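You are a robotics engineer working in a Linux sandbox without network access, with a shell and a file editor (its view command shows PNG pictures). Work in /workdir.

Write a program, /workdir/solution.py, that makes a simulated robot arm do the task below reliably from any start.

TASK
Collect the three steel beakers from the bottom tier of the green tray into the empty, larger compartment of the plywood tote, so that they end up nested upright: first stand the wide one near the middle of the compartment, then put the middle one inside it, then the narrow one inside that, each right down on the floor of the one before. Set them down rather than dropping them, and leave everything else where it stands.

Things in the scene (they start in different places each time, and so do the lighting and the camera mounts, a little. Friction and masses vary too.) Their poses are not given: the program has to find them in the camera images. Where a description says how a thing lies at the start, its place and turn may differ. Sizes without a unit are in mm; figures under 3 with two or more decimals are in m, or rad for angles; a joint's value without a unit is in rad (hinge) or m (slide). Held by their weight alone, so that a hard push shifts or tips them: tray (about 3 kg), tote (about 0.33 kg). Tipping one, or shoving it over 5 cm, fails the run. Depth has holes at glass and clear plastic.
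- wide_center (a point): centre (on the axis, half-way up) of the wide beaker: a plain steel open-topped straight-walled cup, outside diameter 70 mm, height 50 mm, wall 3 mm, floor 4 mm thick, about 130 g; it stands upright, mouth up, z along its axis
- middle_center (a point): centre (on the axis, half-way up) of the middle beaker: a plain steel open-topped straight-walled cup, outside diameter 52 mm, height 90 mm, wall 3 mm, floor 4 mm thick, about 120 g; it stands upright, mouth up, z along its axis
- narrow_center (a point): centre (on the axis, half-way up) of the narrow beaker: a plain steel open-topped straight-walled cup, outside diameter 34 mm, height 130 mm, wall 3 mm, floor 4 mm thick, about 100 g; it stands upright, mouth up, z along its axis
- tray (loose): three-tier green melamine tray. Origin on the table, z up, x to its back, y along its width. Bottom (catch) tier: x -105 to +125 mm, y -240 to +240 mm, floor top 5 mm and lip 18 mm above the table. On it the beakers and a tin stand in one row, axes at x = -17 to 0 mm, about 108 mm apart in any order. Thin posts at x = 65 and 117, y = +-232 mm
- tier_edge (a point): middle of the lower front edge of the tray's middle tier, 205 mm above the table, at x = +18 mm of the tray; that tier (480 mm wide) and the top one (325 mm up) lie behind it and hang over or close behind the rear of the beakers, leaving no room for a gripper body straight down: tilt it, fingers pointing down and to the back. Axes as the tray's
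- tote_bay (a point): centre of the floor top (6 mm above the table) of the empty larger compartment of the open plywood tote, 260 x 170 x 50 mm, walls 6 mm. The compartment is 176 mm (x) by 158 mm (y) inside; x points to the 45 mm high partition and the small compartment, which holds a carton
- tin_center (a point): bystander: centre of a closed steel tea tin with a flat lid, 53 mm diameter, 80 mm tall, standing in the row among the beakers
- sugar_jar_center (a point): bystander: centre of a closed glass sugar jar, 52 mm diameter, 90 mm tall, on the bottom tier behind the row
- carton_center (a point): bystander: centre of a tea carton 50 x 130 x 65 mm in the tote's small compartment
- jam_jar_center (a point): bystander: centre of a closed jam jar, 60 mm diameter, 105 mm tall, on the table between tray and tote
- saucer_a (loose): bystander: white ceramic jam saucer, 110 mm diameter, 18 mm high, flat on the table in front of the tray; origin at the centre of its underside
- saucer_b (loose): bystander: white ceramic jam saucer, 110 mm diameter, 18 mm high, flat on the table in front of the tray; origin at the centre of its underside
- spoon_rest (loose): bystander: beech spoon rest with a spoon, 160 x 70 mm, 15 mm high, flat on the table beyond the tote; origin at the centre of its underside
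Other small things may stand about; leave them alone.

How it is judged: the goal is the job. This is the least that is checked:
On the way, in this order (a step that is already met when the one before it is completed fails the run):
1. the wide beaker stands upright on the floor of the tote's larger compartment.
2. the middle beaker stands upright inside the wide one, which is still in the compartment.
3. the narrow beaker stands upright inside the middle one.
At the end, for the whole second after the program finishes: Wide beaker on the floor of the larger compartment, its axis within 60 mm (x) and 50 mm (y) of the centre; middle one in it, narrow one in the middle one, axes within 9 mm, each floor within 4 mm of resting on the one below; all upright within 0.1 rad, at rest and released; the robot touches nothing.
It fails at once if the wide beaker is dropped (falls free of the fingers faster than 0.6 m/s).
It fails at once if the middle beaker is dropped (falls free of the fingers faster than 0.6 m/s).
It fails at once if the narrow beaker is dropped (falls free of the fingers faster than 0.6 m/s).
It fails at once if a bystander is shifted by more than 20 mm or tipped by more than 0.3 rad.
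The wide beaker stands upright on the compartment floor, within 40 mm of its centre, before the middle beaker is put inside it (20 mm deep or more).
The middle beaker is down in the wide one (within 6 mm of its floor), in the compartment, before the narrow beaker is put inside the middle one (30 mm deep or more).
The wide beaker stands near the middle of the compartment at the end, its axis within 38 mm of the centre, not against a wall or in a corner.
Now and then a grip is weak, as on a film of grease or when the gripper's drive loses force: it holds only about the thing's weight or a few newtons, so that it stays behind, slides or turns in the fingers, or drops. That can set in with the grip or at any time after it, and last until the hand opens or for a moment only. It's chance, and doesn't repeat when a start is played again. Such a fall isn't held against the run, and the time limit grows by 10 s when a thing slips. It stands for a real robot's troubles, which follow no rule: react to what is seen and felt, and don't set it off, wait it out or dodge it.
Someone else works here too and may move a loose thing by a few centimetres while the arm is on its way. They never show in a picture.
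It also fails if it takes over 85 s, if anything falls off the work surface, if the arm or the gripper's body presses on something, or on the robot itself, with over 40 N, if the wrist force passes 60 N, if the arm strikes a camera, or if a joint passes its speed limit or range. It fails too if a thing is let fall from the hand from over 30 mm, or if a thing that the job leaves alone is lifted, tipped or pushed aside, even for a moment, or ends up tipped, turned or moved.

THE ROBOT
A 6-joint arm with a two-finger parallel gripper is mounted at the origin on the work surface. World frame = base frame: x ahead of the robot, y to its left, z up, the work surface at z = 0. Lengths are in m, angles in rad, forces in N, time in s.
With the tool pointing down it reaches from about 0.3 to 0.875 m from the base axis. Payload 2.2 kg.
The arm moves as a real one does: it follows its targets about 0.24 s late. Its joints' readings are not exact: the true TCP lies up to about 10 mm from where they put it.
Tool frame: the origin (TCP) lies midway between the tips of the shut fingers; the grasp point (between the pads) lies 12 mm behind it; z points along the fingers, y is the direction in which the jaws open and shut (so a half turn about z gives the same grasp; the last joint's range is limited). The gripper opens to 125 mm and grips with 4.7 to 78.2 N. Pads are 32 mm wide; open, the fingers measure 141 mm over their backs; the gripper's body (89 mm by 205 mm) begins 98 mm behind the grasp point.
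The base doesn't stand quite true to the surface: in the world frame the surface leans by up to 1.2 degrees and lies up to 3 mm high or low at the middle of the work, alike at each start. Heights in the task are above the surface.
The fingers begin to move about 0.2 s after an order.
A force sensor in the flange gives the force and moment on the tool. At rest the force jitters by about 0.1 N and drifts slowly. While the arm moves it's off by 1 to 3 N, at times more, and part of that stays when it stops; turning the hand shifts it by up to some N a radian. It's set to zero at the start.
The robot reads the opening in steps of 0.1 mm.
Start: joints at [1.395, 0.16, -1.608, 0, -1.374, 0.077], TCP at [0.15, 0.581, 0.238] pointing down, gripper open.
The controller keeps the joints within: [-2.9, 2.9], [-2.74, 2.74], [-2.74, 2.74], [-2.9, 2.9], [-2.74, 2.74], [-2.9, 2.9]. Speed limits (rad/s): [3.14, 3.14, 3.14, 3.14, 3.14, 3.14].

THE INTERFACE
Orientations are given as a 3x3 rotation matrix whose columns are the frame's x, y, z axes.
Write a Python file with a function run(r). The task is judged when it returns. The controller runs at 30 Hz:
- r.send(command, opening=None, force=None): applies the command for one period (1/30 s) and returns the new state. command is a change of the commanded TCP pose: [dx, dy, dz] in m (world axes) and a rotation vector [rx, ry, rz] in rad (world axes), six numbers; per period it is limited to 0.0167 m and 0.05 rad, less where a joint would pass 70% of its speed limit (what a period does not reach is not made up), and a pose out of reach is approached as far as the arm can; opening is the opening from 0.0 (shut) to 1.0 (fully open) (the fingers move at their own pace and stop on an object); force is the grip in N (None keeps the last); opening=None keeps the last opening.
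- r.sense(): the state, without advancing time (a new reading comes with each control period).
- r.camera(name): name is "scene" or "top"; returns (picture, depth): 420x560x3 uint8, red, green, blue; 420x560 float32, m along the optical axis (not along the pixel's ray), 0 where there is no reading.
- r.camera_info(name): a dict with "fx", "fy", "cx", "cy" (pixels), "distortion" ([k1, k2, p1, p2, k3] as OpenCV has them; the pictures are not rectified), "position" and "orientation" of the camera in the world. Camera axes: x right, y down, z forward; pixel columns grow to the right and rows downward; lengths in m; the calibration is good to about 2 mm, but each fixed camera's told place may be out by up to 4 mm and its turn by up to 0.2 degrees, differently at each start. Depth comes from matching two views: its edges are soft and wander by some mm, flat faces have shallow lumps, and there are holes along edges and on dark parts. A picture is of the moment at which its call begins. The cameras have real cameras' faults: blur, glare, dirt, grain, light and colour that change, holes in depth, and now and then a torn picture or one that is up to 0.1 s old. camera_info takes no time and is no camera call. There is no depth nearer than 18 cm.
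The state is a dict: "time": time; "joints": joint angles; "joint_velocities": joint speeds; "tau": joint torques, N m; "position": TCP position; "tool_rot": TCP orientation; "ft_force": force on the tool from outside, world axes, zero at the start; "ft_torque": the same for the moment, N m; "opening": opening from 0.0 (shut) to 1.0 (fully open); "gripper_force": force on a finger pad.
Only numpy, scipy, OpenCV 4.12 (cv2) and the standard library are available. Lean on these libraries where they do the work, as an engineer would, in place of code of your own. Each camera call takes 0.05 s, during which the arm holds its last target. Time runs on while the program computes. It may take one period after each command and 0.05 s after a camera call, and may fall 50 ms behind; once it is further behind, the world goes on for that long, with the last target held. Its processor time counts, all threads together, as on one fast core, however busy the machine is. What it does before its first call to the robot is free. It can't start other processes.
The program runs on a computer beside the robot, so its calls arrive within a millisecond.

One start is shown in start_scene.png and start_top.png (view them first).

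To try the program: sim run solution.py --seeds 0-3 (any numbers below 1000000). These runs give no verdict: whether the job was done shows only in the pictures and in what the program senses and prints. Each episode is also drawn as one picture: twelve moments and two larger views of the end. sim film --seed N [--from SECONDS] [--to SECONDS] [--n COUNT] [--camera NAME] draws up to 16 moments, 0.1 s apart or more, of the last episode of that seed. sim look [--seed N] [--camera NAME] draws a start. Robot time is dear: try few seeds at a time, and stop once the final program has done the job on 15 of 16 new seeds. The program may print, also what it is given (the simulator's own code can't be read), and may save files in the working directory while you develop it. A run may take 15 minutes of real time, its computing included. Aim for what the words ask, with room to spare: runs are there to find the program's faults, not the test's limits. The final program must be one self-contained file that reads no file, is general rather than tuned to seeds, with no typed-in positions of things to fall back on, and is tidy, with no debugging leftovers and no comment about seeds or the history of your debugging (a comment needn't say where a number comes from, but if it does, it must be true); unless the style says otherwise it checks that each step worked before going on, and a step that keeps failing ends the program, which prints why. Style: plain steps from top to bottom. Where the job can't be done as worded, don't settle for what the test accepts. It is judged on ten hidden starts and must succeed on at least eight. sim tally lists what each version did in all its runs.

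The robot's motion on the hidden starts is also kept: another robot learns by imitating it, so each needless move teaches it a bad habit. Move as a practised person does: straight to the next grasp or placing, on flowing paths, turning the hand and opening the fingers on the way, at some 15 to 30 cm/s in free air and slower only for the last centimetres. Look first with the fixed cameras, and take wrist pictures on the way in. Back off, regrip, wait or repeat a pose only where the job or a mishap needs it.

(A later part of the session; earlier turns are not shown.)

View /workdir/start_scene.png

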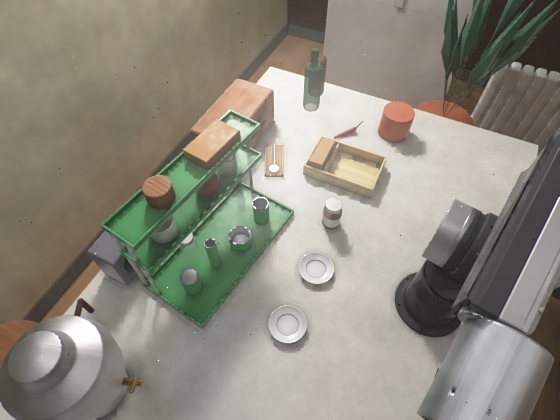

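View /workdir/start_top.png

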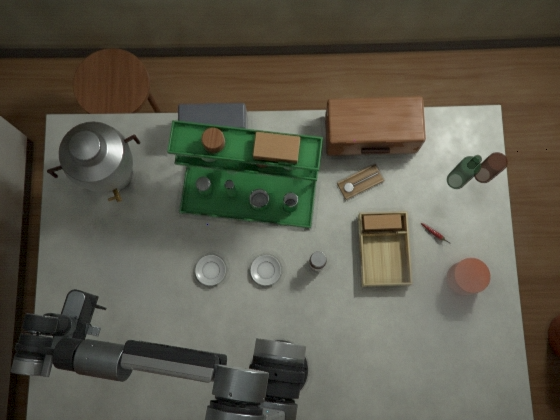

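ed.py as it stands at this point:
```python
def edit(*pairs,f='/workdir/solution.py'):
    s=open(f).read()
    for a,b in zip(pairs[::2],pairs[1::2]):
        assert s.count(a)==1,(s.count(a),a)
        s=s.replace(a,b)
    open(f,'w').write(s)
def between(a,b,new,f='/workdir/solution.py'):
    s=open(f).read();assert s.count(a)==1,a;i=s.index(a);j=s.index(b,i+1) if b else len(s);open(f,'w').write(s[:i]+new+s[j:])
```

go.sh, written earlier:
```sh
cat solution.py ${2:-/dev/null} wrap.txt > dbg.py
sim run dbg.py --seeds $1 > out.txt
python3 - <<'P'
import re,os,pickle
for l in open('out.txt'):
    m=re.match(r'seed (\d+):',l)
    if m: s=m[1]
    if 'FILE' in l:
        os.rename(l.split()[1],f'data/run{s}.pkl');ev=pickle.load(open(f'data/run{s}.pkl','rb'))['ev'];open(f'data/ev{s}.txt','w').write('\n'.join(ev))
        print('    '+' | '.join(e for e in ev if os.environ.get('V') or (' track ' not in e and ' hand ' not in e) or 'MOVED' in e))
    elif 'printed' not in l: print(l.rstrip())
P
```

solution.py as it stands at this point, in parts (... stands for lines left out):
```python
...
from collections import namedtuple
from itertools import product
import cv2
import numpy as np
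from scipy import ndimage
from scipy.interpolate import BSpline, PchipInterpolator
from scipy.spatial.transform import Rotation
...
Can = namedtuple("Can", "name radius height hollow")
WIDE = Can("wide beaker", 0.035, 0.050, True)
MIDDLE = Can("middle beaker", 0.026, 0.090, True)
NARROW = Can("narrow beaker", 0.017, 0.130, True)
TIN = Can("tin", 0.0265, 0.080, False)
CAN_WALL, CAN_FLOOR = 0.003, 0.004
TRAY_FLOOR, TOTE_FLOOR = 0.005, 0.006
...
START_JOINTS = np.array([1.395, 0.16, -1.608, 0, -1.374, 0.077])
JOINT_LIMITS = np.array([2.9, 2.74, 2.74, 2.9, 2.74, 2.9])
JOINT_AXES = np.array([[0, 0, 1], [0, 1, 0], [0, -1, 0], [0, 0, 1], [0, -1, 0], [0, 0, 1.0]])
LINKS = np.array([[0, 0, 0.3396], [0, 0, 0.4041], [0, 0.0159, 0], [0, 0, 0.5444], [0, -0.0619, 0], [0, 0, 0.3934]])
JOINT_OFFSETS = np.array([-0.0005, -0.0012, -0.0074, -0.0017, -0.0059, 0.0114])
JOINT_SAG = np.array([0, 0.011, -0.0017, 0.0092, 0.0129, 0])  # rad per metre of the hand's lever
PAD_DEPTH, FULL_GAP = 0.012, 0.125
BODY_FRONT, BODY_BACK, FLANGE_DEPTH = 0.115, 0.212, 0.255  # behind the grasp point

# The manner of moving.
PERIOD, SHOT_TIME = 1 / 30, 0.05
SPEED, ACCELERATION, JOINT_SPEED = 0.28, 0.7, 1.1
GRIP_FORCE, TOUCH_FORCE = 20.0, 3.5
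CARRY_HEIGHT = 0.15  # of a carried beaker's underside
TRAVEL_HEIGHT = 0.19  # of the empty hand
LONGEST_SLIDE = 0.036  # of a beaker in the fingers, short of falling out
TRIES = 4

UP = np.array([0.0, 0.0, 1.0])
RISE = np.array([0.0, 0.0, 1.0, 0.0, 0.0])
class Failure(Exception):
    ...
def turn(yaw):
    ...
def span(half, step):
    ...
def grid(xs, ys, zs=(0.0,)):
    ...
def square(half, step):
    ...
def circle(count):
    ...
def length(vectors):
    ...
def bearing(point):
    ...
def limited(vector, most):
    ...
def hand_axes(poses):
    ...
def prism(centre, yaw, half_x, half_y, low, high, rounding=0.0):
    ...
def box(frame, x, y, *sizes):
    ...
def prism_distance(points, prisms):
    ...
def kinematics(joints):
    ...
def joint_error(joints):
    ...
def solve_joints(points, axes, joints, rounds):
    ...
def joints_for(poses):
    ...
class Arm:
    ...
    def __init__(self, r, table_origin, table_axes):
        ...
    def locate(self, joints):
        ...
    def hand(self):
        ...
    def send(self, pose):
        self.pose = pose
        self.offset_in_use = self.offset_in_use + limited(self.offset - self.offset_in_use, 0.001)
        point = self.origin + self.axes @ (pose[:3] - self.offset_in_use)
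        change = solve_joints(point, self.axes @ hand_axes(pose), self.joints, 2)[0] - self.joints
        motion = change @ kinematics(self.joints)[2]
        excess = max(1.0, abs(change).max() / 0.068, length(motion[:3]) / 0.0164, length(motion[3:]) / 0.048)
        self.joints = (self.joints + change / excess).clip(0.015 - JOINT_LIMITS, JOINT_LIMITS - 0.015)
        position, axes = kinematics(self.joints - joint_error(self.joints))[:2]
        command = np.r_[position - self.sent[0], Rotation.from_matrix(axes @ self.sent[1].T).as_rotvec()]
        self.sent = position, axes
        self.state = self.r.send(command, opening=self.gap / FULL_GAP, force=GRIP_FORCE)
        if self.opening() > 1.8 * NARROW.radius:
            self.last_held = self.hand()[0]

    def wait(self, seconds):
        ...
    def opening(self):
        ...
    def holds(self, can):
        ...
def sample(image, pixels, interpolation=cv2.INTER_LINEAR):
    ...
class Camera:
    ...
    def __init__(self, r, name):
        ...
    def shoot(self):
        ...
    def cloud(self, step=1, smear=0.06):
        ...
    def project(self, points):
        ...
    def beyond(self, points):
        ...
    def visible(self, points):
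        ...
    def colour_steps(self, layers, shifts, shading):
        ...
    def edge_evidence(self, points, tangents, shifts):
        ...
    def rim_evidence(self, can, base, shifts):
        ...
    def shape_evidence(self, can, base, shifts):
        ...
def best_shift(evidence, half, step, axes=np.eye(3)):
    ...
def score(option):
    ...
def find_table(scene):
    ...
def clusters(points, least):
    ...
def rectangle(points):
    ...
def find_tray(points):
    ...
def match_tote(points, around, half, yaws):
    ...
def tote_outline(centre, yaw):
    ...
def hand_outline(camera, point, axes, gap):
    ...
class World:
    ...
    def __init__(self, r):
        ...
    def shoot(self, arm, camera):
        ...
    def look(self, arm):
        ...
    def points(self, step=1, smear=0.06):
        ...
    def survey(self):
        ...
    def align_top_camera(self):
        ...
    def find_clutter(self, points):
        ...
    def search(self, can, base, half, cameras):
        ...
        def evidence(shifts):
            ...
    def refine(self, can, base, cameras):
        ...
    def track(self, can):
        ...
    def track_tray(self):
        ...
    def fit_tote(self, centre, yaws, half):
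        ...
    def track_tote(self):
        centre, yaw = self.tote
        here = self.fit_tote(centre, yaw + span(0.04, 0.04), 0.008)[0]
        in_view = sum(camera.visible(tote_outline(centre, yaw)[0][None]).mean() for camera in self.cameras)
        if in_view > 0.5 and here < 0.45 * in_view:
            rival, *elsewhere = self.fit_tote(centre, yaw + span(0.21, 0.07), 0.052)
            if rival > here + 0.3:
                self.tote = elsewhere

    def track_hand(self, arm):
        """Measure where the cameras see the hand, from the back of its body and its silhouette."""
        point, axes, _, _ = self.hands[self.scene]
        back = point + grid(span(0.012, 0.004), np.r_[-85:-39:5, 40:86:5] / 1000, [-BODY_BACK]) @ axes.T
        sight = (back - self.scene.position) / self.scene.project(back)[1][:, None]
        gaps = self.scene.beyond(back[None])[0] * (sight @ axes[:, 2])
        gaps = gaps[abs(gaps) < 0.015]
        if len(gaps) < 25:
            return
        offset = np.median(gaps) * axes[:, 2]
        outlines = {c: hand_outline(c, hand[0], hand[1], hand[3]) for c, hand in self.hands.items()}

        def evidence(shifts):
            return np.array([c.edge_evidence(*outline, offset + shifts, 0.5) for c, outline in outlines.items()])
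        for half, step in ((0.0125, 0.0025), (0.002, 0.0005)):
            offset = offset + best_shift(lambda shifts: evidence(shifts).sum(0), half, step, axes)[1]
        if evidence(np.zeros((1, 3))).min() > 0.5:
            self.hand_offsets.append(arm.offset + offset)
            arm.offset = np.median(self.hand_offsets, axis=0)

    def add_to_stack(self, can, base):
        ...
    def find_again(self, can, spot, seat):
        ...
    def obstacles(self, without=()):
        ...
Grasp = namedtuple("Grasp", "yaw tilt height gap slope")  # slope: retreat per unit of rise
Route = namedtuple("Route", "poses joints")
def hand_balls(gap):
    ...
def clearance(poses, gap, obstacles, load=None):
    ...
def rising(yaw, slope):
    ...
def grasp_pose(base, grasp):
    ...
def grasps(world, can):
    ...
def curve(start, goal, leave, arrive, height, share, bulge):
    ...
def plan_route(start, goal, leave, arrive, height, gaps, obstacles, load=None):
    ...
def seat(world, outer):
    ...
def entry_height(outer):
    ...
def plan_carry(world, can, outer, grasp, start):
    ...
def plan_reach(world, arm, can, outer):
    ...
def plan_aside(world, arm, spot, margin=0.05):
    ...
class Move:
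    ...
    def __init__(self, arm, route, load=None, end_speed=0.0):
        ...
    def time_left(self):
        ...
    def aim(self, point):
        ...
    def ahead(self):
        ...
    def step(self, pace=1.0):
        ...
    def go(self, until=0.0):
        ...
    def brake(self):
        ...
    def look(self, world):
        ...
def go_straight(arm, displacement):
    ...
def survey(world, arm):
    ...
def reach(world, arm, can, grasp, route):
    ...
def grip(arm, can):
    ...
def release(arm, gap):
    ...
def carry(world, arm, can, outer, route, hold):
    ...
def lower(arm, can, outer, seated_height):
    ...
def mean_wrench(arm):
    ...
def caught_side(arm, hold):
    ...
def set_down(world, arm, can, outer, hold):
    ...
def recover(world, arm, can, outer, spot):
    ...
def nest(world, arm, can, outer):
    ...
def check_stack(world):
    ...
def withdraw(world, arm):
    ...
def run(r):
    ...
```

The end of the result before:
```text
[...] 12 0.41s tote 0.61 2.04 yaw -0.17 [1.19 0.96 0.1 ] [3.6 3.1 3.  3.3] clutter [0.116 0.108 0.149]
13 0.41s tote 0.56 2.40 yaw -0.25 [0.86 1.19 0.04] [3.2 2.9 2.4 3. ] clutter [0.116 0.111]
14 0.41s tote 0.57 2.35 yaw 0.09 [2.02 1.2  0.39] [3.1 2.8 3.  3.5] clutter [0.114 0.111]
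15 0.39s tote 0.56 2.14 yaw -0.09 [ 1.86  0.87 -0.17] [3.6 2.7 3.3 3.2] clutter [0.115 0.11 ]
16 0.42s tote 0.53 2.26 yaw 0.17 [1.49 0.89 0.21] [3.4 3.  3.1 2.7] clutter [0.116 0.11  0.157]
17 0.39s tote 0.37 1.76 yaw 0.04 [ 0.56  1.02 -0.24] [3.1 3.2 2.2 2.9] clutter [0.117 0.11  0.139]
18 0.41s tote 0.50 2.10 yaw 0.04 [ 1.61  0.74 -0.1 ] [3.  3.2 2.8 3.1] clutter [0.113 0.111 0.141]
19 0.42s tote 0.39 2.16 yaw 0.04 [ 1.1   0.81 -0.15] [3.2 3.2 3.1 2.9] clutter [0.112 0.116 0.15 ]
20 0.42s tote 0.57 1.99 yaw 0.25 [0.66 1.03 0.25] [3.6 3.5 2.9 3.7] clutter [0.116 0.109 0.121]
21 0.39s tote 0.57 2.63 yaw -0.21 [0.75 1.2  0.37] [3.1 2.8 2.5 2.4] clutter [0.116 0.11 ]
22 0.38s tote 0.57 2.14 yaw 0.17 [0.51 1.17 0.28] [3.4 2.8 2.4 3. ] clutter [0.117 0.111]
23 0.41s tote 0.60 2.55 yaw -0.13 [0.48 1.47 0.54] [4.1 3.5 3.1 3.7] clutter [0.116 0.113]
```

```bash
cd /workdir; python3 - <<'E'
from ed import *
between("        in_view = sum(","    def track_hand",'''        rival, *elsewhere = self.fit_tote(centre, yaw + span(0.1, 0.1), 0.048)
        if rival > max(0.6, here + 0.25):
            self.tote = elsewhere

''')
E
sh go.sh 0-7; grep -h '\*' data/ev[0-7].txt | awk '{printf "%s | ", $0} NR%4==0{print ""}'; echo; for i in 0 1 2 3 4 5 6 7; do grep hand data/ev$i.txt | cut -d' ' -f3- | tr '\n' ' '; echo;grep tote data/ev$i.txt | tail -6|cut -d' ' -f4- | tr '\n' ' '; echo; done
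```

```text
seed 0: ran (4.33 s, 0.38 s of it while the program computed)
  peaks (forces smoothed over 0.04 s; joint_speed as a share of its limit): {'wrist_N': 1.93, 'joint_speed': 0.25}
    Traceback (most recent call last):
      File "/workdir/dbg.py", line 1053, in run
        try: _run(Rec(r))
             ~~~~^^^^^^^^
      File "/workdir/dbg.py", line 1016, in run
        nest(world, arm, WIDE, None)
        ~~~~^^^^^^^^^^^^^^^^^^^^^^^^
      File "/workdir/dbg.py", line 971, in nest
        if not reach(world, arm, can, grasp, route):
               ~~~~~^^^^^^^^^^^^^^^^^^^^^^^^^^^^^^^
      File "/workdir/dbg.py", line 1038, in g
        p=pre(*a); v=f(*a,**k); post(v,p,*a); return v
                     ~^^^^^^^^
      File "/workdir/dbg.py", line 852, in reach
        world.track_hand(arm)
        ~~~~~~~~~~~~~~~~^^^^^
      File "/workdir/dbg.py", line 1038, in g
        p=pre(*a); v=f(*a,**k); post(v,p,*a); return v
                     ~^^^^^^^^
      File "/workdir/dbg.py", line 555, in track_hand
        offset = offset + best_shift(lambda shifts: evidence(shifts).sum(0), half, step, axes)[1]
                          ~~~~~~~~~~^^^^^^^^^^^^^^^^^^^^^^^^^^^^^^^^^^^^^^^^^^^^^^^^^^^^^^^^^^
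      File "/workdir/dbg.py", line 302, in best_shift
        scores = evidence(shifts)
      File "/workdir/dbg.py", line 555, in <lambda>
        offset = offset + best_shift(lambda shifts: evidence(shifts).sum(0), half, step, axes)[1]
                                                    ~~~~~~~~^^^^^^^^
      File "/workdir/dbg.py", line 553, in evidence
        return np.array([c.edge_evidence(*outline, offset + shifts, 0.5) for c, outline in outlines.items()])
                         ~~~~~~~~~~~~~~~^^^^^^^^^^^^^^^^^^^^^^^^^^^^^^^^
    TypeError: Camera.edge_evidence() takes 4 positional arguments but 5 were given
    Traceback (most recent call last):
      File "/workdir/dbg.py", line 1053, in run
        try: _run(Rec(r))
             ~~~~^^^^^^^^
      File "/workdir/dbg.py", line 1016, in run
        nest(world, arm, WIDE, None)
        ~~~~^^^^^^^^^^^^^^^^^^^^^^^^
      File "/workdir/dbg.py", line 971, in nest
        if not reach(world, arm, can, grasp, route):
               ~~~~~^^^^^^^^^^^^^^^^^^^^^^^^^^^^^^^
      File "/workdir/dbg.py", line 1038, in g
        p=pre(*a); v=f(*a,**k); post(v,p,*a); return v
                     ~^^^^^^^^
      File "/workdir/dbg.py", line 852, in reach
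        world.track_hand(arm)
        ~~~~~~~~~~~~~~~~^^^^^
      File "/workdir/dbg.py", line 1038, in g
        p=pre(*a); v=f(*a,**k); post(v,p,*a); return v
                     ~^^^^^^^^
      File "/workdir/dbg.py", line 555, in track_hand
        offset = offset + best_shift(lambda shifts: evidence(shifts).sum(0), half, step, axes)[1]
                          ~~~~~~~~~~^^^^^^^^^^^^^^^^^^^^^^^^^^^^^^^^^^^^^^^^^^^^^^^^^^^^^^^^^^
      File "/workdir/dbg.py", line 302, in best_shift
        scores = evidence(shifts)
      File "/workdir/dbg.py", line 555, in <lambda>
        offset = offset + best_shift(lambda shifts: evidence(shifts).sum(0), half, step, axes)[1]
                                                    ~~~~~~~~^^^^^^^^
      File "/workdir/dbg.py", line 553, in evidence
        return np.array([c.edge_evidence(*outline, offset + shifts, 0.5) for c, outline in outlines.items()])
                         ~~~~~~~~~~~~~~~^^^^^^^^^^^^^^^^^^^^^^^^^^^^^^^^
    TypeError: Camera.edge_evidence() takes 4 positional arguments but 5 were given

    
seed 1: ran (4.29 s, 0.41 s of it while the program computed)
  peaks (forces smoothed over 0.04 s; joint_speed as a share of its limit): {'wrist_N': 1.45, 'joint_speed': 0.27}
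    Traceback (most recent call last):
      File "/workdir/dbg.py", line 1053, in run
        try: _run(Rec(r))
             ~~~~^^^^^^^^
      File "/workdir/dbg.py", line 1016, in run
        nest(world, arm, WIDE, None)
        ~~~~^^^^^^^^^^^^^^^^^^^^^^^^
      File "/workdir/dbg.py", line 971, in nest
        if not reach(world, arm, can, grasp, route):
               ~~~~~^^^^^^^^^^^^^^^^^^^^^^^^^^^^^^^
      File "/workdir/dbg.py", line 1038, in g
        p=pre(*a); v=f(*a,**k); post(v,p,*a); return v
                     ~^^^^^^^^
      File "/workdir/dbg.py", line 852, in reach
        world.track_hand(arm)
        ~~~~~~~~~~~~~~~~^^^^^
      File "/workdir/dbg.py", line 1038, in g
        p=pre(*a); v=f(*a,**k); post(v,p,*a); return v
                     ~^^^^^^^^
      File "/workdir/dbg.py", line 555, in track_hand
        offset = offset + best_shift(lambda shifts: evidence(shifts).sum(0), half, step, axes)[1]
                          ~~~~~~~~~~^^^^^^^^^^^^^^^^^^^^^^^^^^^^^^^^^^^^^^^^^^^^^^^^^^^^^^^^^^
      File "/workdir/dbg.py", line 302, in best_shift
        scores = evidence(shifts)
      File "/workdir/dbg.py", line 555, in <lambda>
        offset = offset + best_shift(lambda shifts: evidence(shifts).sum(0), half, step, axes)[1]
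                                                    ~~~~~~~~^^^^^^^^
      File "/workdir/dbg.py", line 553, in evidence
        return np.array([c.edge_evidence(*outline, offset + shifts, 0.5) for c, outline in outlines.items()])
                         ~~~~~~~~~~~~~~~^^^^^^^^^^^^^^^^^^^^^^^^^^^^^^^^
    TypeError: Camera.edge_evidence() takes 4 positional arguments but 5 were given
    Traceback (most recent call last):
      File "/workdir/dbg.py", line 1053, in run
        try: _run(Rec(r))
             ~~~~^^^^^^^^
      File "/workdir/dbg.py", line 1016, in run
        nest(world, arm, WIDE, None)
        ~~~~^^^^^^^^^^^^^^^^^^^^^^^^
      File "/workdir/dbg.py", line 971, in nest
        if not reach(world, arm, can, grasp, route):
               ~~~~~^^^^^^^^^^^^^^^^^^^^^^^^^^^^^^^
      File "/workdir/dbg.py", line 1038, in g
        p=pre(*a); v=f(*a,**k); post(v,p,*a); return v
                     ~^^^^^^^^
      File "/workdir/dbg.py", line 852, in reach
        world.track_hand(arm)
        ~~~~~~~~~~~~~~~~^^^^^
      File "/workdir/dbg.py", line 1038, in g
        p=pre(*a); v=f(*a,**k); post(v,p,*a); return v
                     ~^^^^^^^^
      File "/workdir/dbg.py", line 555, in track_hand
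        offset = offset + best_shift(lambda shifts: evidence(shifts).sum(0), half, step, axes)[1]
                          ~~~~~~~~~~^^^^^^^^^^^^^^^^^^^^^^^^^^^^^^^^^^^^^^^^^^^^^^^^^^^^^^^^^^
      File "/workdir/dbg.py", line 302, in best_shift
        scores = evidence(shifts)
      File "/workdir/dbg.py", line 555, in <lambda>
        offset = offset + best_shift(lambda shifts: evidence(shifts).sum(0), half, step, axes)[1]
                                                    ~~~~~~~~^^^^^^^^
      File "/workdir/dbg.py", line 553, in evidence
        return np.array([c.edge_evidence(*outline, offset + shifts, 0.5) for c, outline in outlines.items()])
                         ~~~~~~~~~~~~~~~^^^^^^^^^^^^^^^^^^^^^^^^^^^^^^^^
    TypeError: Camera.edge_evidence() takes 4 positional arguments but 5 were given

    
seed 2: ran (3.88 s, 0.4 s of it while the program computed)
  peaks (forces smoothed over 0.04 s; joint_speed as a share of its limit): {'wrist_N': 1.72, 'joint_speed': 0.26}
    Traceback (most recent call last):
      File "/workdir/dbg.py", line 1053, in run
        try: _run(Rec(r))
             ~~~~^^^^^^^^
      File "/workdir/dbg.py", line 1016, in run
        nest(world, arm, WIDE, None)
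        ~~~~^^^^^^^^^^^^^^^^^^^^^^^^
      File "/workdir/dbg.py", line 971, in nest
        if not reach(world, arm, can, grasp, route):
               ~~~~~^^^^^^^^^^^^^^^^^^^^^^^^^^^^^^^
      File "/workdir/dbg.py", line 1038, in g
        p=pre(*a); v=f(*a,**k); post(v,p,*a); return v
                     ~^^^^^^^^
      File "/workdir/dbg.py", line 852, in reach
        world.track_hand(arm)
        ~~~~~~~~~~~~~~~~^^^^^
      File "/workdir/dbg.py", line 1038, in g
        p=pre(*a); v=f(*a,**k); post(v,p,*a); return v
                     ~^^^^^^^^
      File "/workdir/dbg.py", line 555, in track_hand
        offset = offset + best_shift(lambda shifts: evidence(shifts).sum(0), half, step, axes)[1]
                          ~~~~~~~~~~^^^^^^^^^^^^^^^^^^^^^^^^^^^^^^^^^^^^^^^^^^^^^^^^^^^^^^^^^^
      File "/workdir/dbg.py", line 302, in best_shift
        scores = evidence(shifts)
      File "/workdir/dbg.py", line 555, in <lambda>
        offset = offset + best_shift(lambda shifts: evidence(shifts).sum(0), half, step, axes)[1]
                                                    ~~~~~~~~^^^^^^^^
      File "/workdir/dbg.py", line 553, in evidence
        return np.array([c.edge_evidence(*outline, offset + shifts, 0.5) for c, outline in outlines.items()])
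                         ~~~~~~~~~~~~~~~^^^^^^^^^^^^^^^^^^^^^^^^^^^^^^^^
    TypeError: Camera.edge_evidence() takes 4 positional arguments but 5 were given
    Traceback (most recent call last):
      File "/workdir/dbg.py", line 1053, in run
        try: _run(Rec(r))
             ~~~~^^^^^^^^
      File "/workdir/dbg.py", line 1016, in run
        nest(world, arm, WIDE, None)
        ~~~~^^^^^^^^^^^^^^^^^^^^^^^^
      File "/workdir/dbg.py", line 971, in nest
        if not reach(world, arm, can, grasp, route):
               ~~~~~^^^^^^^^^^^^^^^^^^^^^^^^^^^^^^^
      File "/workdir/dbg.py", line 1038, in g
        p=pre(*a); v=f(*a,**k); post(v,p,*a); return v
                     ~^^^^^^^^
      File "/workdir/dbg.py", line 852, in reach
        world.track_hand(arm)
        ~~~~~~~~~~~~~~~~^^^^^
      File "/workdir/dbg.py", line 1038, in g
        p=pre(*a); v=f(*a,**k); post(v,p,*a); return v
                     ~^^^^^^^^
      File "/workdir/dbg.py", line 555, in track_hand
        offset = offset + best_shift(lambda shifts: evidence(shifts).sum(0), half, step, axes)[1]
                          ~~~~~~~~~~^^^^^^^^^^^^^^^^^^^^^^^^^^^^^^^^^^^^^^^^^^^^^^^^^^^^^^^^^^
      File "/workdir/dbg.py", line 302, in best_shift
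        scores = evidence(shifts)
      File "/workdir/dbg.py", line 555, in <lambda>
        offset = offset + best_shift(lambda shifts: evidence(shifts).sum(0), half, step, axes)[1]
                                                    ~~~~~~~~^^^^^^^^
      File "/workdir/dbg.py", line 553, in evidence
        return np.array([c.edge_evidence(*outline, offset + shifts, 0.5) for c, outline in outlines.items()])
                         ~~~~~~~~~~~~~~~^^^^^^^^^^^^^^^^^^^^^^^^^^^^^^^^
    TypeError: Camera.edge_evidence() takes 4 positional arguments but 5 were given

    
seed 3: ran (4.04 s, 0.39 s of it while the program computed)
  peaks (forces smoothed over 0.04 s; joint_speed as a share of its limit): {'wrist_N': 1.4, 'joint_speed': 0.28}
    Traceback (most recent call last):
      File "/workdir/dbg.py", line 1053, in run
        try: _run(Rec(r))
             ~~~~^^^^^^^^
      File "/workdir/dbg.py", line 1016, in run
        nest(world, arm, WIDE, None)
        ~~~~^^^^^^^^^^^^^^^^^^^^^^^^
      File "/workdir/dbg.py", line 971, in nest
        if not reach(world, arm, can, grasp, route):
               ~~~~~^^^^^^^^^^^^^^^^^^^^^^^^^^^^^^^
      File "/workdir/dbg.py", line 1038, in g
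        p=pre(*a); v=f(*a,**k); post(v,p,*a); return v
                     ~^^^^^^^^
      File "/workdir/dbg.py", line 852, in reach
        world.track_hand(arm)
        ~~~~~~~~~~~~~~~~^^^^^
      File "/workdir/dbg.py", line 1038, in g
        p=pre(*a); v=f(*a,**k); post(v,p,*a); return v
                     ~^^^^^^^^
      File "/workdir/dbg.py", line 555, in track_hand
        offset = offset + best_shift(lambda shifts: evidence(shifts).sum(0), half, step, axes)[1]
                          ~~~~~~~~~~^^^^^^^^^^^^^^^^^^^^^^^^^^^^^^^^^^^^^^^^^^^^^^^^^^^^^^^^^^
      File "/workdir/dbg.py", line 302, in best_shift
        scores = evidence(shifts)
      File "/workdir/dbg.py", line 555, in <lambda>
        offset = offset + best_shift(lambda shifts: evidence(shifts).sum(0), half, step, axes)[1]
                                                    ~~~~~~~~^^^^^^^^
      File "/workdir/dbg.py", line 553, in evidence
        return np.array([c.edge_evidence(*outline, offset + shifts, 0.5) for c, outline in outlines.items()])
                         ~~~~~~~~~~~~~~~^^^^^^^^^^^^^^^^^^^^^^^^^^^^^^^^
    TypeError: Camera.edge_evidence() takes 4 positional arguments but 5 were given
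    Traceback (most recent call last):
      File "/workdir/dbg.py", line 1053, in run
        try: _run(Rec(r))
             ~~~~^^^^^^^^
      File "/workdir/dbg.py", line 1016, in run
        nest(world, arm, WIDE, None)
        ~~~~^^^^^^^^^^^^^^^^^^^^^^^^
      File "/workdir/dbg.py", line 971, in nest
        if not reach(world, arm, can, grasp, route):
               ~~~~~^^^^^^^^^^^^^^^^^^^^^^^^^^^^^^^
      File "/workdir/dbg.py", line 1038, in g
        p=pre(*a); v=f(*a,**k); post(v,p,*a); return v
                     ~^^^^^^^^
      File "/workdir/dbg.py", line 852, in reach
        world.track_hand(arm)
        ~~~~~~~~~~~~~~~~^^^^^
      File "/workdir/dbg.py", line 1038, in g
        p=pre(*a); v=f(*a,**k); post(v,p,*a); return v
                     ~^^^^^^^^
      File "/workdir/dbg.py", line 555, in track_hand
        offset = offset + best_shift(lambda shifts: evidence(shifts).sum(0), half, step, axes)[1]
                          ~~~~~~~~~~^^^^^^^^^^^^^^^^^^^^^^^^^^^^^^^^^^^^^^^^^^^^^^^^^^^^^^^^^^
      File "/workdir/dbg.py", line 302, in best_shift
        scores = evidence(shifts)
      File "/workdir/dbg.py", line 555, in <lambda>
        offset = offset + best_shift(lambda shifts: evidence(shifts).sum(0), half, step, axes)[1]
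                                                    ~~~~~~~~^^^^^^^^
      File "/workdir/dbg.py", line 553, in evidence
        return np.array([c.edge_evidence(*outline, offset + shifts, 0.5) for c, outline in outlines.items()])
                         ~~~~~~~~~~~~~~~^^^^^^^^^^^^^^^^^^^^^^^^^^^^^^^^
    TypeError: Camera.edge_evidence() takes 4 positional arguments but 5 were given

    
seed 4: ran (4.82 s, 0.4 s of it while the program computed)
  peaks (forces smoothed over 0.04 s; joint_speed as a share of its limit): {'wrist_N': 2.13, 'joint_speed': 0.28}
    Traceback (most recent call last):
      File "/workdir/dbg.py", line 1053, in run
        try: _run(Rec(r))
             ~~~~^^^^^^^^
      File "/workdir/dbg.py", line 1016, in run
        nest(world, arm, WIDE, None)
        ~~~~^^^^^^^^^^^^^^^^^^^^^^^^
      File "/workdir/dbg.py", line 971, in nest
        if not reach(world, arm, can, grasp, route):
               ~~~~~^^^^^^^^^^^^^^^^^^^^^^^^^^^^^^^
      File "/workdir/dbg.py", line 1038, in g
        p=pre(*a); v=f(*a,**k); post(v,p,*a); return v
                     ~^^^^^^^^
      File "/workdir/dbg.py", line 852, in reach
        world.track_hand(arm)
        ~~~~~~~~~~~~~~~~^^^^^
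      File "/workdir/dbg.py", line 1038, in g
        p=pre(*a); v=f(*a,**k); post(v,p,*a); return v
                     ~^^^^^^^^
      File "/workdir/dbg.py", line 555, in track_hand
        offset = offset + best_shift(lambda shifts: evidence(shifts).sum(0), half, step, axes)[1]
                          ~~~~~~~~~~^^^^^^^^^^^^^^^^^^^^^^^^^^^^^^^^^^^^^^^^^^^^^^^^^^^^^^^^^^
      File "/workdir/dbg.py", line 302, in best_shift
        scores = evidence(shifts)
      File "/workdir/dbg.py", line 555, in <lambda>
        offset = offset + best_shift(lambda shifts: evidence(shifts).sum(0), half, step, axes)[1]
                                                    ~~~~~~~~^^^^^^^^
      File "/workdir/dbg.py", line 553, in evidence
        return np.array([c.edge_evidence(*outline, offset + shifts, 0.5) for c, outline in outlines.items()])
                         ~~~~~~~~~~~~~~~^^^^^^^^^^^^^^^^^^^^^^^^^^^^^^^^
    TypeError: Camera.edge_evidence() takes 4 positional arguments but 5 were given
    Traceback (most recent call last):
      File "/workdir/dbg.py", line 1053, in run
        try: _run(Rec(r))
             ~~~~^^^^^^^^
      File "/workdir/dbg.py", line 1016, in run
        nest(world, arm, WIDE, None)
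        ~~~~^^^^^^^^^^^^^^^^^^^^^^^^
      File "/workdir/dbg.py", line 971, in nest
        if not reach(world, arm, can, grasp, route):
               ~~~~~^^^^^^^^^^^^^^^^^^^^^^^^^^^^^^^
      File "/workdir/dbg.py", line 1038, in g
        p=pre(*a); v=f(*a,**k); post(v,p,*a); return v
                     ~^^^^^^^^
      File "/workdir/dbg.py", line 852, in reach
        world.track_hand(arm)
        ~~~~~~~~~~~~~~~~^^^^^
      File "/workdir/dbg.py", line 1038, in g
        p=pre(*a); v=f(*a,**k); post(v,p,*a); return v
                     ~^^^^^^^^
      File "/workdir/dbg.py", line 555, in track_hand
        offset = offset + best_shift(lambda shifts: evidence(shifts).sum(0), half, step, axes)[1]
                          ~~~~~~~~~~^^^^^^^^^^^^^^^^^^^^^^^^^^^^^^^^^^^^^^^^^^^^^^^^^^^^^^^^^^
      File "/workdir/dbg.py", line 302, in best_shift
        scores = evidence(shifts)
      File "/workdir/dbg.py", line 555, in <lambda>
        offset = offset + best_shift(lambda shifts: evidence(shifts).sum(0), half, step, axes)[1]
                                                    ~~~~~~~~^^^^^^^^
      File "/workdir/dbg.py", line 553, in evidence
        return np.array([c.edge_evidence(*outline, offset + shifts, 0.5) for c, outline in outlines.items()])
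                         ~~~~~~~~~~~~~~~^^^^^^^^^^^^^^^^^^^^^^^^^^^^^^^^
    TypeError: Camera.edge_evidence() takes 4 positional arguments but 5 were given

    
seed 5: ran (4.58 s, 0.39 s of it while the program computed)
  peaks (forces smoothed over 0.04 s; joint_speed as a share of its limit): {'wrist_N': 2.03, 'joint_speed': 0.3}
    Traceback (most recent call last):
      File "/workdir/dbg.py", line 1053, in run
        try: _run(Rec(r))
             ~~~~^^^^^^^^
      File "/workdir/dbg.py", line 1016, in run
        nest(world, arm, WIDE, None)
        ~~~~^^^^^^^^^^^^^^^^^^^^^^^^
      File "/workdir/dbg.py", line 971, in nest
        if not reach(world, arm, can, grasp, route):
               ~~~~~^^^^^^^^^^^^^^^^^^^^^^^^^^^^^^^
      File "/workdir/dbg.py", line 1038, in g
        p=pre(*a); v=f(*a,**k); post(v,p,*a); return v
                     ~^^^^^^^^
      File "/workdir/dbg.py", line 852, in reach
        world.track_hand(arm)
        ~~~~~~~~~~~~~~~~^^^^^
      File "/workdir/dbg.py", line 1038, in g
        p=pre(*a); v=f(*a,**k); post(v,p,*a); return v
                     ~^^^^^^^^
      File "/workdir/dbg.py", line 555, in track_hand
        offset = offset + best_shift(lambda shifts: evidence(shifts).sum(0), half, step, axes)[1]
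                          ~~~~~~~~~~^^^^^^^^^^^^^^^^^^^^^^^^^^^^^^^^^^^^^^^^^^^^^^^^^^^^^^^^^^
      File "/workdir/dbg.py", line 302, in best_shift
        scores = evidence(shifts)
      File "/workdir/dbg.py", line 555, in <lambda>
        offset = offset + best_shift(lambda shifts: evidence(shifts).sum(0), half, step, axes)[1]
                                                    ~~~~~~~~^^^^^^^^
      File "/workdir/dbg.py", line 553, in evidence
        return np.array([c.edge_evidence(*outline, offset + shifts, 0.5) for c, outline in outlines.items()])
                         ~~~~~~~~~~~~~~~^^^^^^^^^^^^^^^^^^^^^^^^^^^^^^^^
    TypeError: Camera.edge_evidence() takes 4 positional arguments but 5 were given
    Traceback (most recent call last):
      File "/workdir/dbg.py", line 1053, in run
        try: _run(Rec(r))
             ~~~~^^^^^^^^
      File "/workdir/dbg.py", line 1016, in run
        nest(world, arm, WIDE, None)
        ~~~~^^^^^^^^^^^^^^^^^^^^^^^^
      File "/workdir/dbg.py", line 971, in nest
        if not reach(world, arm, can, grasp, route):
               ~~~~~^^^^^^^^^^^^^^^^^^^^^^^^^^^^^^^
      File "/workdir/dbg.py", line 1038, in g
        p=pre(*a); v=f(*a,**k); post(v,p,*a); return v
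                     ~^^^^^^^^
      File "/workdir/dbg.py", line 852, in reach
        world.track_hand(arm)
        ~~~~~~~~~~~~~~~~^^^^^
      File "/workdir/dbg.py", line 1038, in g
        p=pre(*a); v=f(*a,**k); post(v,p,*a); return v
                     ~^^^^^^^^
      File "/workdir/dbg.py", line 555, in track_hand
        offset = offset + best_shift(lambda shifts: evidence(shifts).sum(0), half, step, axes)[1]
                          ~~~~~~~~~~^^^^^^^^^^^^^^^^^^^^^^^^^^^^^^^^^^^^^^^^^^^^^^^^^^^^^^^^^^
      File "/workdir/dbg.py", line 302, in best_shift
        scores = evidence(shifts)
      File "/workdir/dbg.py", line 555, in <lambda>
        offset = offset + best_shift(lambda shifts: evidence(shifts).sum(0), half, step, axes)[1]
                                                    ~~~~~~~~^^^^^^^^
      File "/workdir/dbg.py", line 553, in evidence
        return np.array([c.edge_evidence(*outline, offset + shifts, 0.5) for c, outline in outlines.items()])
                         ~~~~~~~~~~~~~~~^^^^^^^^^^^^^^^^^^^^^^^^^^^^^^^^
    TypeError: Camera.edge_evidence() takes 4 positional arguments but 5 were given

    
seed 6: ran (3.91 s, 0.33 s of it while the program computed)
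  peaks (forces smoothed over 0.04 s; joint_speed as a share of its limit): {'wrist_N': 1.58, 'joint_speed': 0.2}
    Traceback (most recent call last):
      File "/workdir/dbg.py", line 1053, in run
        try: _run(Rec(r))
             ~~~~^^^^^^^^
      File "/workdir/dbg.py", line 1016, in run
        nest(world, arm, WIDE, None)
        ~~~~^^^^^^^^^^^^^^^^^^^^^^^^
      File "/workdir/dbg.py", line 971, in nest
        if not reach(world, arm, can, grasp, route):
               ~~~~~^^^^^^^^^^^^^^^^^^^^^^^^^^^^^^^
      File "/workdir/dbg.py", line 1038, in g
        p=pre(*a); v=f(*a,**k); post(v,p,*a); return v
                     ~^^^^^^^^
      File "/workdir/dbg.py", line 852, in reach
        world.track_hand(arm)
        ~~~~~~~~~~~~~~~~^^^^^
      File "/workdir/dbg.py", line 1038, in g
        p=pre(*a); v=f(*a,**k); post(v,p,*a); return v
                     ~^^^^^^^^
      File "/workdir/dbg.py", line 555, in track_hand
        offset = offset + best_shift(lambda shifts: evidence(shifts).sum(0), half, step, axes)[1]
                          ~~~~~~~~~~^^^^^^^^^^^^^^^^^^^^^^^^^^^^^^^^^^^^^^^^^^^^^^^^^^^^^^^^^^
      File "/workdir/dbg.py", line 302, in best_shift
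        scores = evidence(shifts)
      File "/workdir/dbg.py", line 555, in <lambda>
        offset = offset + best_shift(lambda shifts: evidence(shifts).sum(0), half, step, axes)[1]
                                                    ~~~~~~~~^^^^^^^^
      File "/workdir/dbg.py", line 553, in evidence
        return np.array([c.edge_evidence(*outline, offset + shifts, 0.5) for c, outline in outlines.items()])
                         ~~~~~~~~~~~~~~~^^^^^^^^^^^^^^^^^^^^^^^^^^^^^^^^
    TypeError: Camera.edge_evidence() takes 4 positional arguments but 5 were given
    Traceback (most recent call last):
      File "/workdir/dbg.py", line 1053, in run
        try: _run(Rec(r))
             ~~~~^^^^^^^^
      File "/workdir/dbg.py", line 1016, in run
        nest(world, arm, WIDE, None)
        ~~~~^^^^^^^^^^^^^^^^^^^^^^^^
      File "/workdir/dbg.py", line 971, in nest
        if not reach(world, arm, can, grasp, route):
               ~~~~~^^^^^^^^^^^^^^^^^^^^^^^^^^^^^^^
      File "/workdir/dbg.py", line 1038, in g
        p=pre(*a); v=f(*a,**k); post(v,p,*a); return v
                     ~^^^^^^^^
      File "/workdir/dbg.py", line 852, in reach
        world.track_hand(arm)
        ~~~~~~~~~~~~~~~~^^^^^
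      File "/workdir/dbg.py", line 1038, in g
        p=pre(*a); v=f(*a,**k); post(v,p,*a); return v
                     ~^^^^^^^^
      File "/workdir/dbg.py", line 555, in track_hand
        offset = offset + best_shift(lambda shifts: evidence(shifts).sum(0), half, step, axes)[1]
                          ~~~~~~~~~~^^^^^^^^^^^^^^^^^^^^^^^^^^^^^^^^^^^^^^^^^^^^^^^^^^^^^^^^^^
      File "/workdir/dbg.py", line 302, in best_shift
        scores = evidence(shifts)
      File "/workdir/dbg.py", line 555, in <lambda>
        offset = offset + best_shift(lambda shifts: evidence(shifts).sum(0), half, step, axes)[1]
                                                    ~~~~~~~~^^^^^^^^
      File "/workdir/dbg.py", line 553, in evidence
        return np.array([c.edge_evidence(*outline, offset + shifts, 0.5) for c, outline in outlines.items()])
                         ~~~~~~~~~~~~~~~^^^^^^^^^^^^^^^^^^^^^^^^^^^^^^^^
    TypeError: Camera.edge_evidence() takes 4 positional arguments but 5 were given

    
seed 7: ran (3.69 s, 0.34 s of it while the program computed)
  peaks (forces smoothed over 0.04 s; joint_speed as a share of its limit): {'wrist_N': 1.3, 'joint_speed': 0.3}
    Traceback (most recent call last):
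      File "/workdir/dbg.py", line 1053, in run
        try: _run(Rec(r))
             ~~~~^^^^^^^^
      File "/workdir/dbg.py", line 1016, in run
        nest(world, arm, WIDE, None)
        ~~~~^^^^^^^^^^^^^^^^^^^^^^^^
      File "/workdir/dbg.py", line 971, in nest
        if not reach(world, arm, can, grasp, route):
               ~~~~~^^^^^^^^^^^^^^^^^^^^^^^^^^^^^^^
      File "/workdir/dbg.py", line 1038, in g
        p=pre(*a); v=f(*a,**k); post(v,p,*a); return v
                     ~^^^^^^^^
      File "/workdir/dbg.py", line 852, in reach
        world.track_hand(arm)
        ~~~~~~~~~~~~~~~~^^^^^
      File "/workdir/dbg.py", line 1038, in g
        p=pre(*a); v=f(*a,**k); post(v,p,*a); return v
                     ~^^^^^^^^
      File "/workdir/dbg.py", line 555, in track_hand
        offset = offset + best_shift(lambda shifts: evidence(shifts).sum(0), half, step, axes)[1]
                          ~~~~~~~~~~^^^^^^^^^^^^^^^^^^^^^^^^^^^^^^^^^^^^^^^^^^^^^^^^^^^^^^^^^^
      File "/workdir/dbg.py", line 302, in best_shift
        scores = evidence(shifts)
      File "/workdir/dbg.py", line 555, in <lambda>
        offset = offset + best_shift(lambda shifts: evidence(shifts).sum(0), half, step, axes)[1]
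                                                    ~~~~~~~~^^^^^^^^
      File "/workdir/dbg.py", line 553, in evidence
        return np.array([c.edge_evidence(*outline, offset + shifts, 0.5) for c, outline in outlines.items()])
                         ~~~~~~~~~~~~~~~^^^^^^^^^^^^^^^^^^^^^^^^^^^^^^^^
    TypeError: Camera.edge_evidence() takes 4 positional arguments but 5 were given
    Traceback (most recent call last):
      File "/workdir/dbg.py", line 1053, in run
        try: _run(Rec(r))
             ~~~~^^^^^^^^
      File "/workdir/dbg.py", line 1016, in run
        nest(world, arm, WIDE, None)
        ~~~~^^^^^^^^^^^^^^^^^^^^^^^^
      File "/workdir/dbg.py", line 971, in nest
        if not reach(world, arm, can, grasp, route):
               ~~~~~^^^^^^^^^^^^^^^^^^^^^^^^^^^^^^^
      File "/workdir/dbg.py", line 1038, in g
        p=pre(*a); v=f(*a,**k); post(v,p,*a); return v
                     ~^^^^^^^^
      File "/workdir/dbg.py", line 852, in reach
        world.track_hand(arm)
        ~~~~~~~~~~~~~~~~^^^^^
      File "/workdir/dbg.py", line 1038, in g
        p=pre(*a); v=f(*a,**k); post(v,p,*a); return v
                     ~^^^^^^^^
      File "/workdir/dbg.py", line 555, in track_hand
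        offset = offset + best_shift(lambda shifts: evidence(shifts).sum(0), half, step, axes)[1]
                          ~~~~~~~~~~^^^^^^^^^^^^^^^^^^^^^^^^^^^^^^^^^^^^^^^^^^^^^^^^^^^^^^^^^^
      File "/workdir/dbg.py", line 302, in best_shift
        scores = evidence(shifts)
      File "/workdir/dbg.py", line 555, in <lambda>
        offset = offset + best_shift(lambda shifts: evidence(shifts).sum(0), half, step, axes)[1]
                                                    ~~~~~~~~^^^^^^^^
      File "/workdir/dbg.py", line 553, in evidence
        return np.array([c.edge_evidence(*outline, offset + shifts, 0.5) for c, outline in outlines.items()])
                         ~~~~~~~~~~~~~~~^^^^^^^^^^^^^^^^^^^^^^^^^^^^^^^^
    TypeError: Camera.edge_evidence() takes 4 positional arguments but 5 were given

    
seed 0 drawn, picture: /workdir/pics/film_43_0.png
seed 1 drawn, picture: /workdir/pics/film_43_1.png
seed 2 drawn, picture: /workdir/pics/film_43_2.png
seed 3 drawn, picture: /workdir/pics/film_43_3.png
seed 4 drawn, picture: /workdir/pics/film_43_4.png
seed 5 drawn, picture: /workdir/pics/film_43_5.png
seed 6 drawn, picture: /workdir/pics/film_43_6.png
seed 7 drawn, picture: /workdir/pics/film_43_7.png
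8 run


1.86 [-8.  8.] 1.89 [ 4. 12.] 0.14 [4. 8.] 

1.32 [-8.  8.] 1.29 [-8.  8.] 0.84 [-4. 12.] 

1.77 [0. 4.] 1.21 [0. 4.] 1.49 [-4.  8.] 

2.01 [-8.  0.] 1.86 [-8.  4.] 0.14 [ 0. -4.] 

2.01 [-8.  4.] 1.85 [-8.  4.] 0.40 [  8. -12.] 

1.85 [0. 4.] 1.39 [0. 8.] 1.32 [-4. 12.] 

2.48 [-8.  0.] 2.49 [-8.  0.] 0.90 [-4. 12.] 

2.04 [-8.  4.] 1.72 [-4.  4.] 0.87 [-4. 12.]
```

```bash
cd /workdir; sed -i 's/offset + shifts, 0.5)/offset + shifts)/; s/yaw + span(0.04, 0.04), 0.008)/yaw + span(0.04, 0.04), 0.012)/' solution.py; sed -i 's/traceback.print_exc(); print(traceback.format_exc())/print(traceback.format_exc()[-500:])/' wrap.txt
cat tc.py > smoke.py; cat >> smoke.py <<'E'
import solution as S
class F(R):
    def __init__(s,i,mode): R.__init__(s,i);s.q=START_JOINTS;s.p,s.R=kinematics(s.q)[:2];s.st=dict(s.d['state']);s.mode=mode;s.w=0;s.P=[]
    def sense(s): return s.st
    def send(s,c,opening,force):
        assert length(c[:3])<.0167 and length(c[3:])<.05
        s.p=s.p+c[:3];s.R=Rotation.from_rotvec(c[3:]).as_matrix()@s.R;s.q=solve_joints(s.p-PAD_DEPTH*s.R[:,2],s.R,s.q,2)[0];t=s.st['time']+PERIOD
        w=s.w if not(s.mode=='lose' and 4.5<t<5.5) else 0
        s.st=dict(s.st,time=t,joints=s.q,opening=max(opening,w/FULL_GAP),gripper_force=20,ft_force=np.random.randn(3)*.1+UP*9*(s.mode=='rim' and 14.2<t<14.8));return s.st
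n0=S.nest
def n(w,a,c,o): a.r.w=2*c.radius;n0(w,a,c,o);w.sureness[c]=1;print(c.name,'%.1f'%a.state['time'])
S.nest=n
for m in('','lose','rim'): run(F(0,m))
E
python3 smoke.py && V=1 sh go.sh 0
```

```text
Traceback (most recent call last):
  File "/workdir/smoke.py", line 23, in <module>
    for m in('','lose','rim'): run(F(0,m))
                               ~~~^^^^^^^^
  File "/workdir/solution.py", line 1016, in run
    nest(world, arm, WIDE, None)
    ~~~~^^^^^^^^^^^^^^^^^^^^^^^^
  File "/workdir/smoke.py", line 21, in n
    def n(w,a,c,o): a.r.w=2*c.radius;n0(w,a,c,o);w.sureness[c]=1;print(c.name,'%.1f'%a.state['time'])
                                     ~~^^^^^^^^^
  File "/workdir/solution.py", line 971, in nest
    if not reach(world, arm, can, grasp, route):
           ~~~~~^^^^^^^^^^^^^^^^^^^^^^^^^^^^^^^
  File "/workdir/solution.py", line 838, in reach
    move.look(world)
    ~~~~~~~~~^^^^^^^
  File "/workdir/solution.py", line 807, in look
    self.step()
    ~~~~~~~~~^^
  File "/workdir/solution.py", line 790, in step
    self.arm.send(self.pose_at(self.time) + self.shift)
    ~~~~~~~~~~~~~^^^^^^^^^^^^^^^^^^^^^^^^^^^^^^^^^^^^^^
  File "/workdir/solution.py", line 191, in send
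    self.state = self.r.send(command, opening=self.gap / FULL_GAP, force=GRIP_FORCE)
                 ~~~~~~~~~~~^^^^^^^^^^^^^^^^^^^^^^^^^^^^^^^^^^^^^^^^^^^^^^^^^^^^^^^^
  File "/workdir/smoke.py", line 16, in send
    assert length(c[:3])<.0167 and length(c[3:])<.05
           ^^^^^^^^^^^^^^^^^^^^^^^^^^^^^^^^^^^^^^^^^
AssertionError
```

```bash
cd /workdir; python3 - <<'E'
from ed import *
edit('change @ kinematics(self.joints)[2]','change @ kinematics(self.joints + change / 2)[2]','/ 0.0164','/ 0.0162','= 0.28, 0.7','= 0.27, 0.7')
E
python3 smoke.py && V=1 sh go.sh 0
```

```text
wide beaker 7.6
middle beaker 14.5
narrow beaker 23.8
The three beakers stand nested in the tote.
The wide beaker slipped from the fingers; looking for it.
wide beaker 12.1
middle beaker 19.0
narrow beaker 28.3
The three beakers stand nested in the tote.
wide beaker 7.6
middle beaker 14.4
narrow beaker 23.6
The three beakers stand nested in the tote.
seed 0: ran (28.91 s, 0.39 s of it while the program computed)
  peaks (forces smoothed over 0.04 s; joint_speed as a share of its limit): {'wrist_N': 14.14, 'joint_speed': 0.36}
    The three beakers stand nested in the tote.
    0.35 track tote 1.86 [-8.  8.] | 0.35 track tote 1.89 [ 4. 12.] | 0.35 track tote 0.14 [4. 8.] | 2.98 track wide 2.4 [0. 0.]  | 3.01 track tin 2.9 [0.  0.4]  | 3.04 track midd 2.9 [0. 0.]  | 3.08 track narr 2.6 [-0.4  0. ]  | 3.11 hand [-4.5 -0.7  1.4] | 3.58 track wide 2.4 [0. 0.]  | 3.61 track tin 2.6 [0. 0.]  | 3.64 track midd 2.0 [-0.8 -0.4]  | 3.67 track narr 2.5 [0. 0.]  | 3.71 hand [-4.5 -1.2  0.6] | 4.01 track wide 0.9 [1.1 0.4] 0.9 [1.1 0.4]  | 4.04 track tin 2.8 [0. 0.]  | 4.08 track midd 0.9 [-0.4 -1.1] 0.9 [-0.4 -1.5]  | 4.11 track narr 2.4 [ 0.  -0.4]  | 4.14 hand None | 4.24 REACH True gap 96.0 F 0.0 | 4.61 GRIP True gap 69.1 F 20.0 | 6.38 track tote 1.77 [-4.  8.] | 6.38 track tote 1.77 [-4.  8.] | 6.88 track tote 1.52 [-4.  8.] | 6.88 track tote 1.52 [-4.  8.] | 7.38 track tote 1.62 [-4.  8.] | 7.38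 track tote 1.62 [-4.  8.] | 7.64 CARRY True gap 69.1 F 20.0 | 8.57 LOWER 1.6 gap 69.1 F 20.0 | 8.88 RELEASE None gap 84.3 F 0.0 | 8.88 SET_DOWN True gap 84.3 F 0.0 | 10.44 track midd 2.9 [0. 0.]  | 10.47 track tin 2.9 [0.4 0.4]  | 10.51 track narr 2.7 [ 0.  -0.4]  | 10.54 track wide* 1.1 [-2.6  2.2] 1.4 [-14.4  55.5]  | 10.57 hand [-4.7 -2.   0.1] | 11.04 track midd 3.2 [0. 0.]  | 11.07 track tin 2.8 [0.4 0.4]  | 11.11 track narr 2.6 [ 0.  -0.4]  | 11.14 track wide* 1.9 [ 0.4 -1.9]  | 11.18 hand [-5.1 -1.8 -1.4] | 11.47 track midd 2.0 [0.  0.4]  | 11.51 track tin 2.8 [0.  0.4]  | 11.54 track narr 2.8 [ 0.  -0.4]  | 11.57 track wide* 2.6 [ 1.1 -1.9]  | 11.61 hand None | 11.71 REACH True gap 78.1 F 0.0 | 12.07 GRIP True gap 52.0 F 20.0 | 13.28 track wide* 2.7 [ 1.1 -1.9]  | 13.78 track wide* 1.6 [-0.8 -0.7]  | 14.28 track wide* 1.8 [ 1.1 -2.6]  | 14.54 CARRY True gap 52.0 F 20.0 | 16.18 LOWER 1.3 gap 52.0 F 20.0 | 16.48 RELEASE None gap 66.7 F 0.0 | 16.48 SET_DOWN True gap 66.7 F 0.0 | 18.88 track narr 2.5 [0.  0.4]  | 18.91 track tin 2.8 [0.4 0.7]  | 18.94 track midd* 0.6 [ 0.  -1.9] 0.6 [ 0.  -1.9]  | 18.98 hand [-4.8 -1.5 -0.4] | 19.48 track narr 2.6 [0. 0.]  | 19.51 track tin 2.8 [0.  0.4]  | 19.54 track midd* 2.3 [ 0.4 -0.7]  | 19.57 hand [-4.6 -1.   0.8] | 19.94 track narr 1.2 [1.1 0. ] 1.3 [0.7 0. ]  | 19.98 track tin 1.6 [1.1 0.4]  | 20.01 track midd* 2.4 [ 0.4 -0.7]  | 20.04 hand [-5.9 -3.2  0.1] | 20.14 REACH True gap 60.0 F 0.0 | 20.51 GRIP True gap 33.5 F 20.0 | 22.84 track midd* 0.5 [ 0.  -1.5] 0.5 [ 0.  -1.5]  | 23.34 track midd* 0.4 [ 0.  -1.5] 0.4 [ 0.  -1.5]  | 23.84 track midd* 0.6 [ 1.5 -1.5] 0.6 [ 1.5 -1.5]  | 24.11 CARRY True gap 33.5 F 20.0 | 26.18 LOWER 1.8 gap 33.5 F 20.0 | 26.48 RELEASE None gap 48.5 F 0.0 | 26.48 SET_DOWN True gap 48.5 F 0.0 | 27.61 track narr* 1.1 [ 1.1 -1.1] 1.1 [ 1.1 -1.1] 
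seed 0 drawn, picture: /workdir/pics/film_44_0.png
1 run
```

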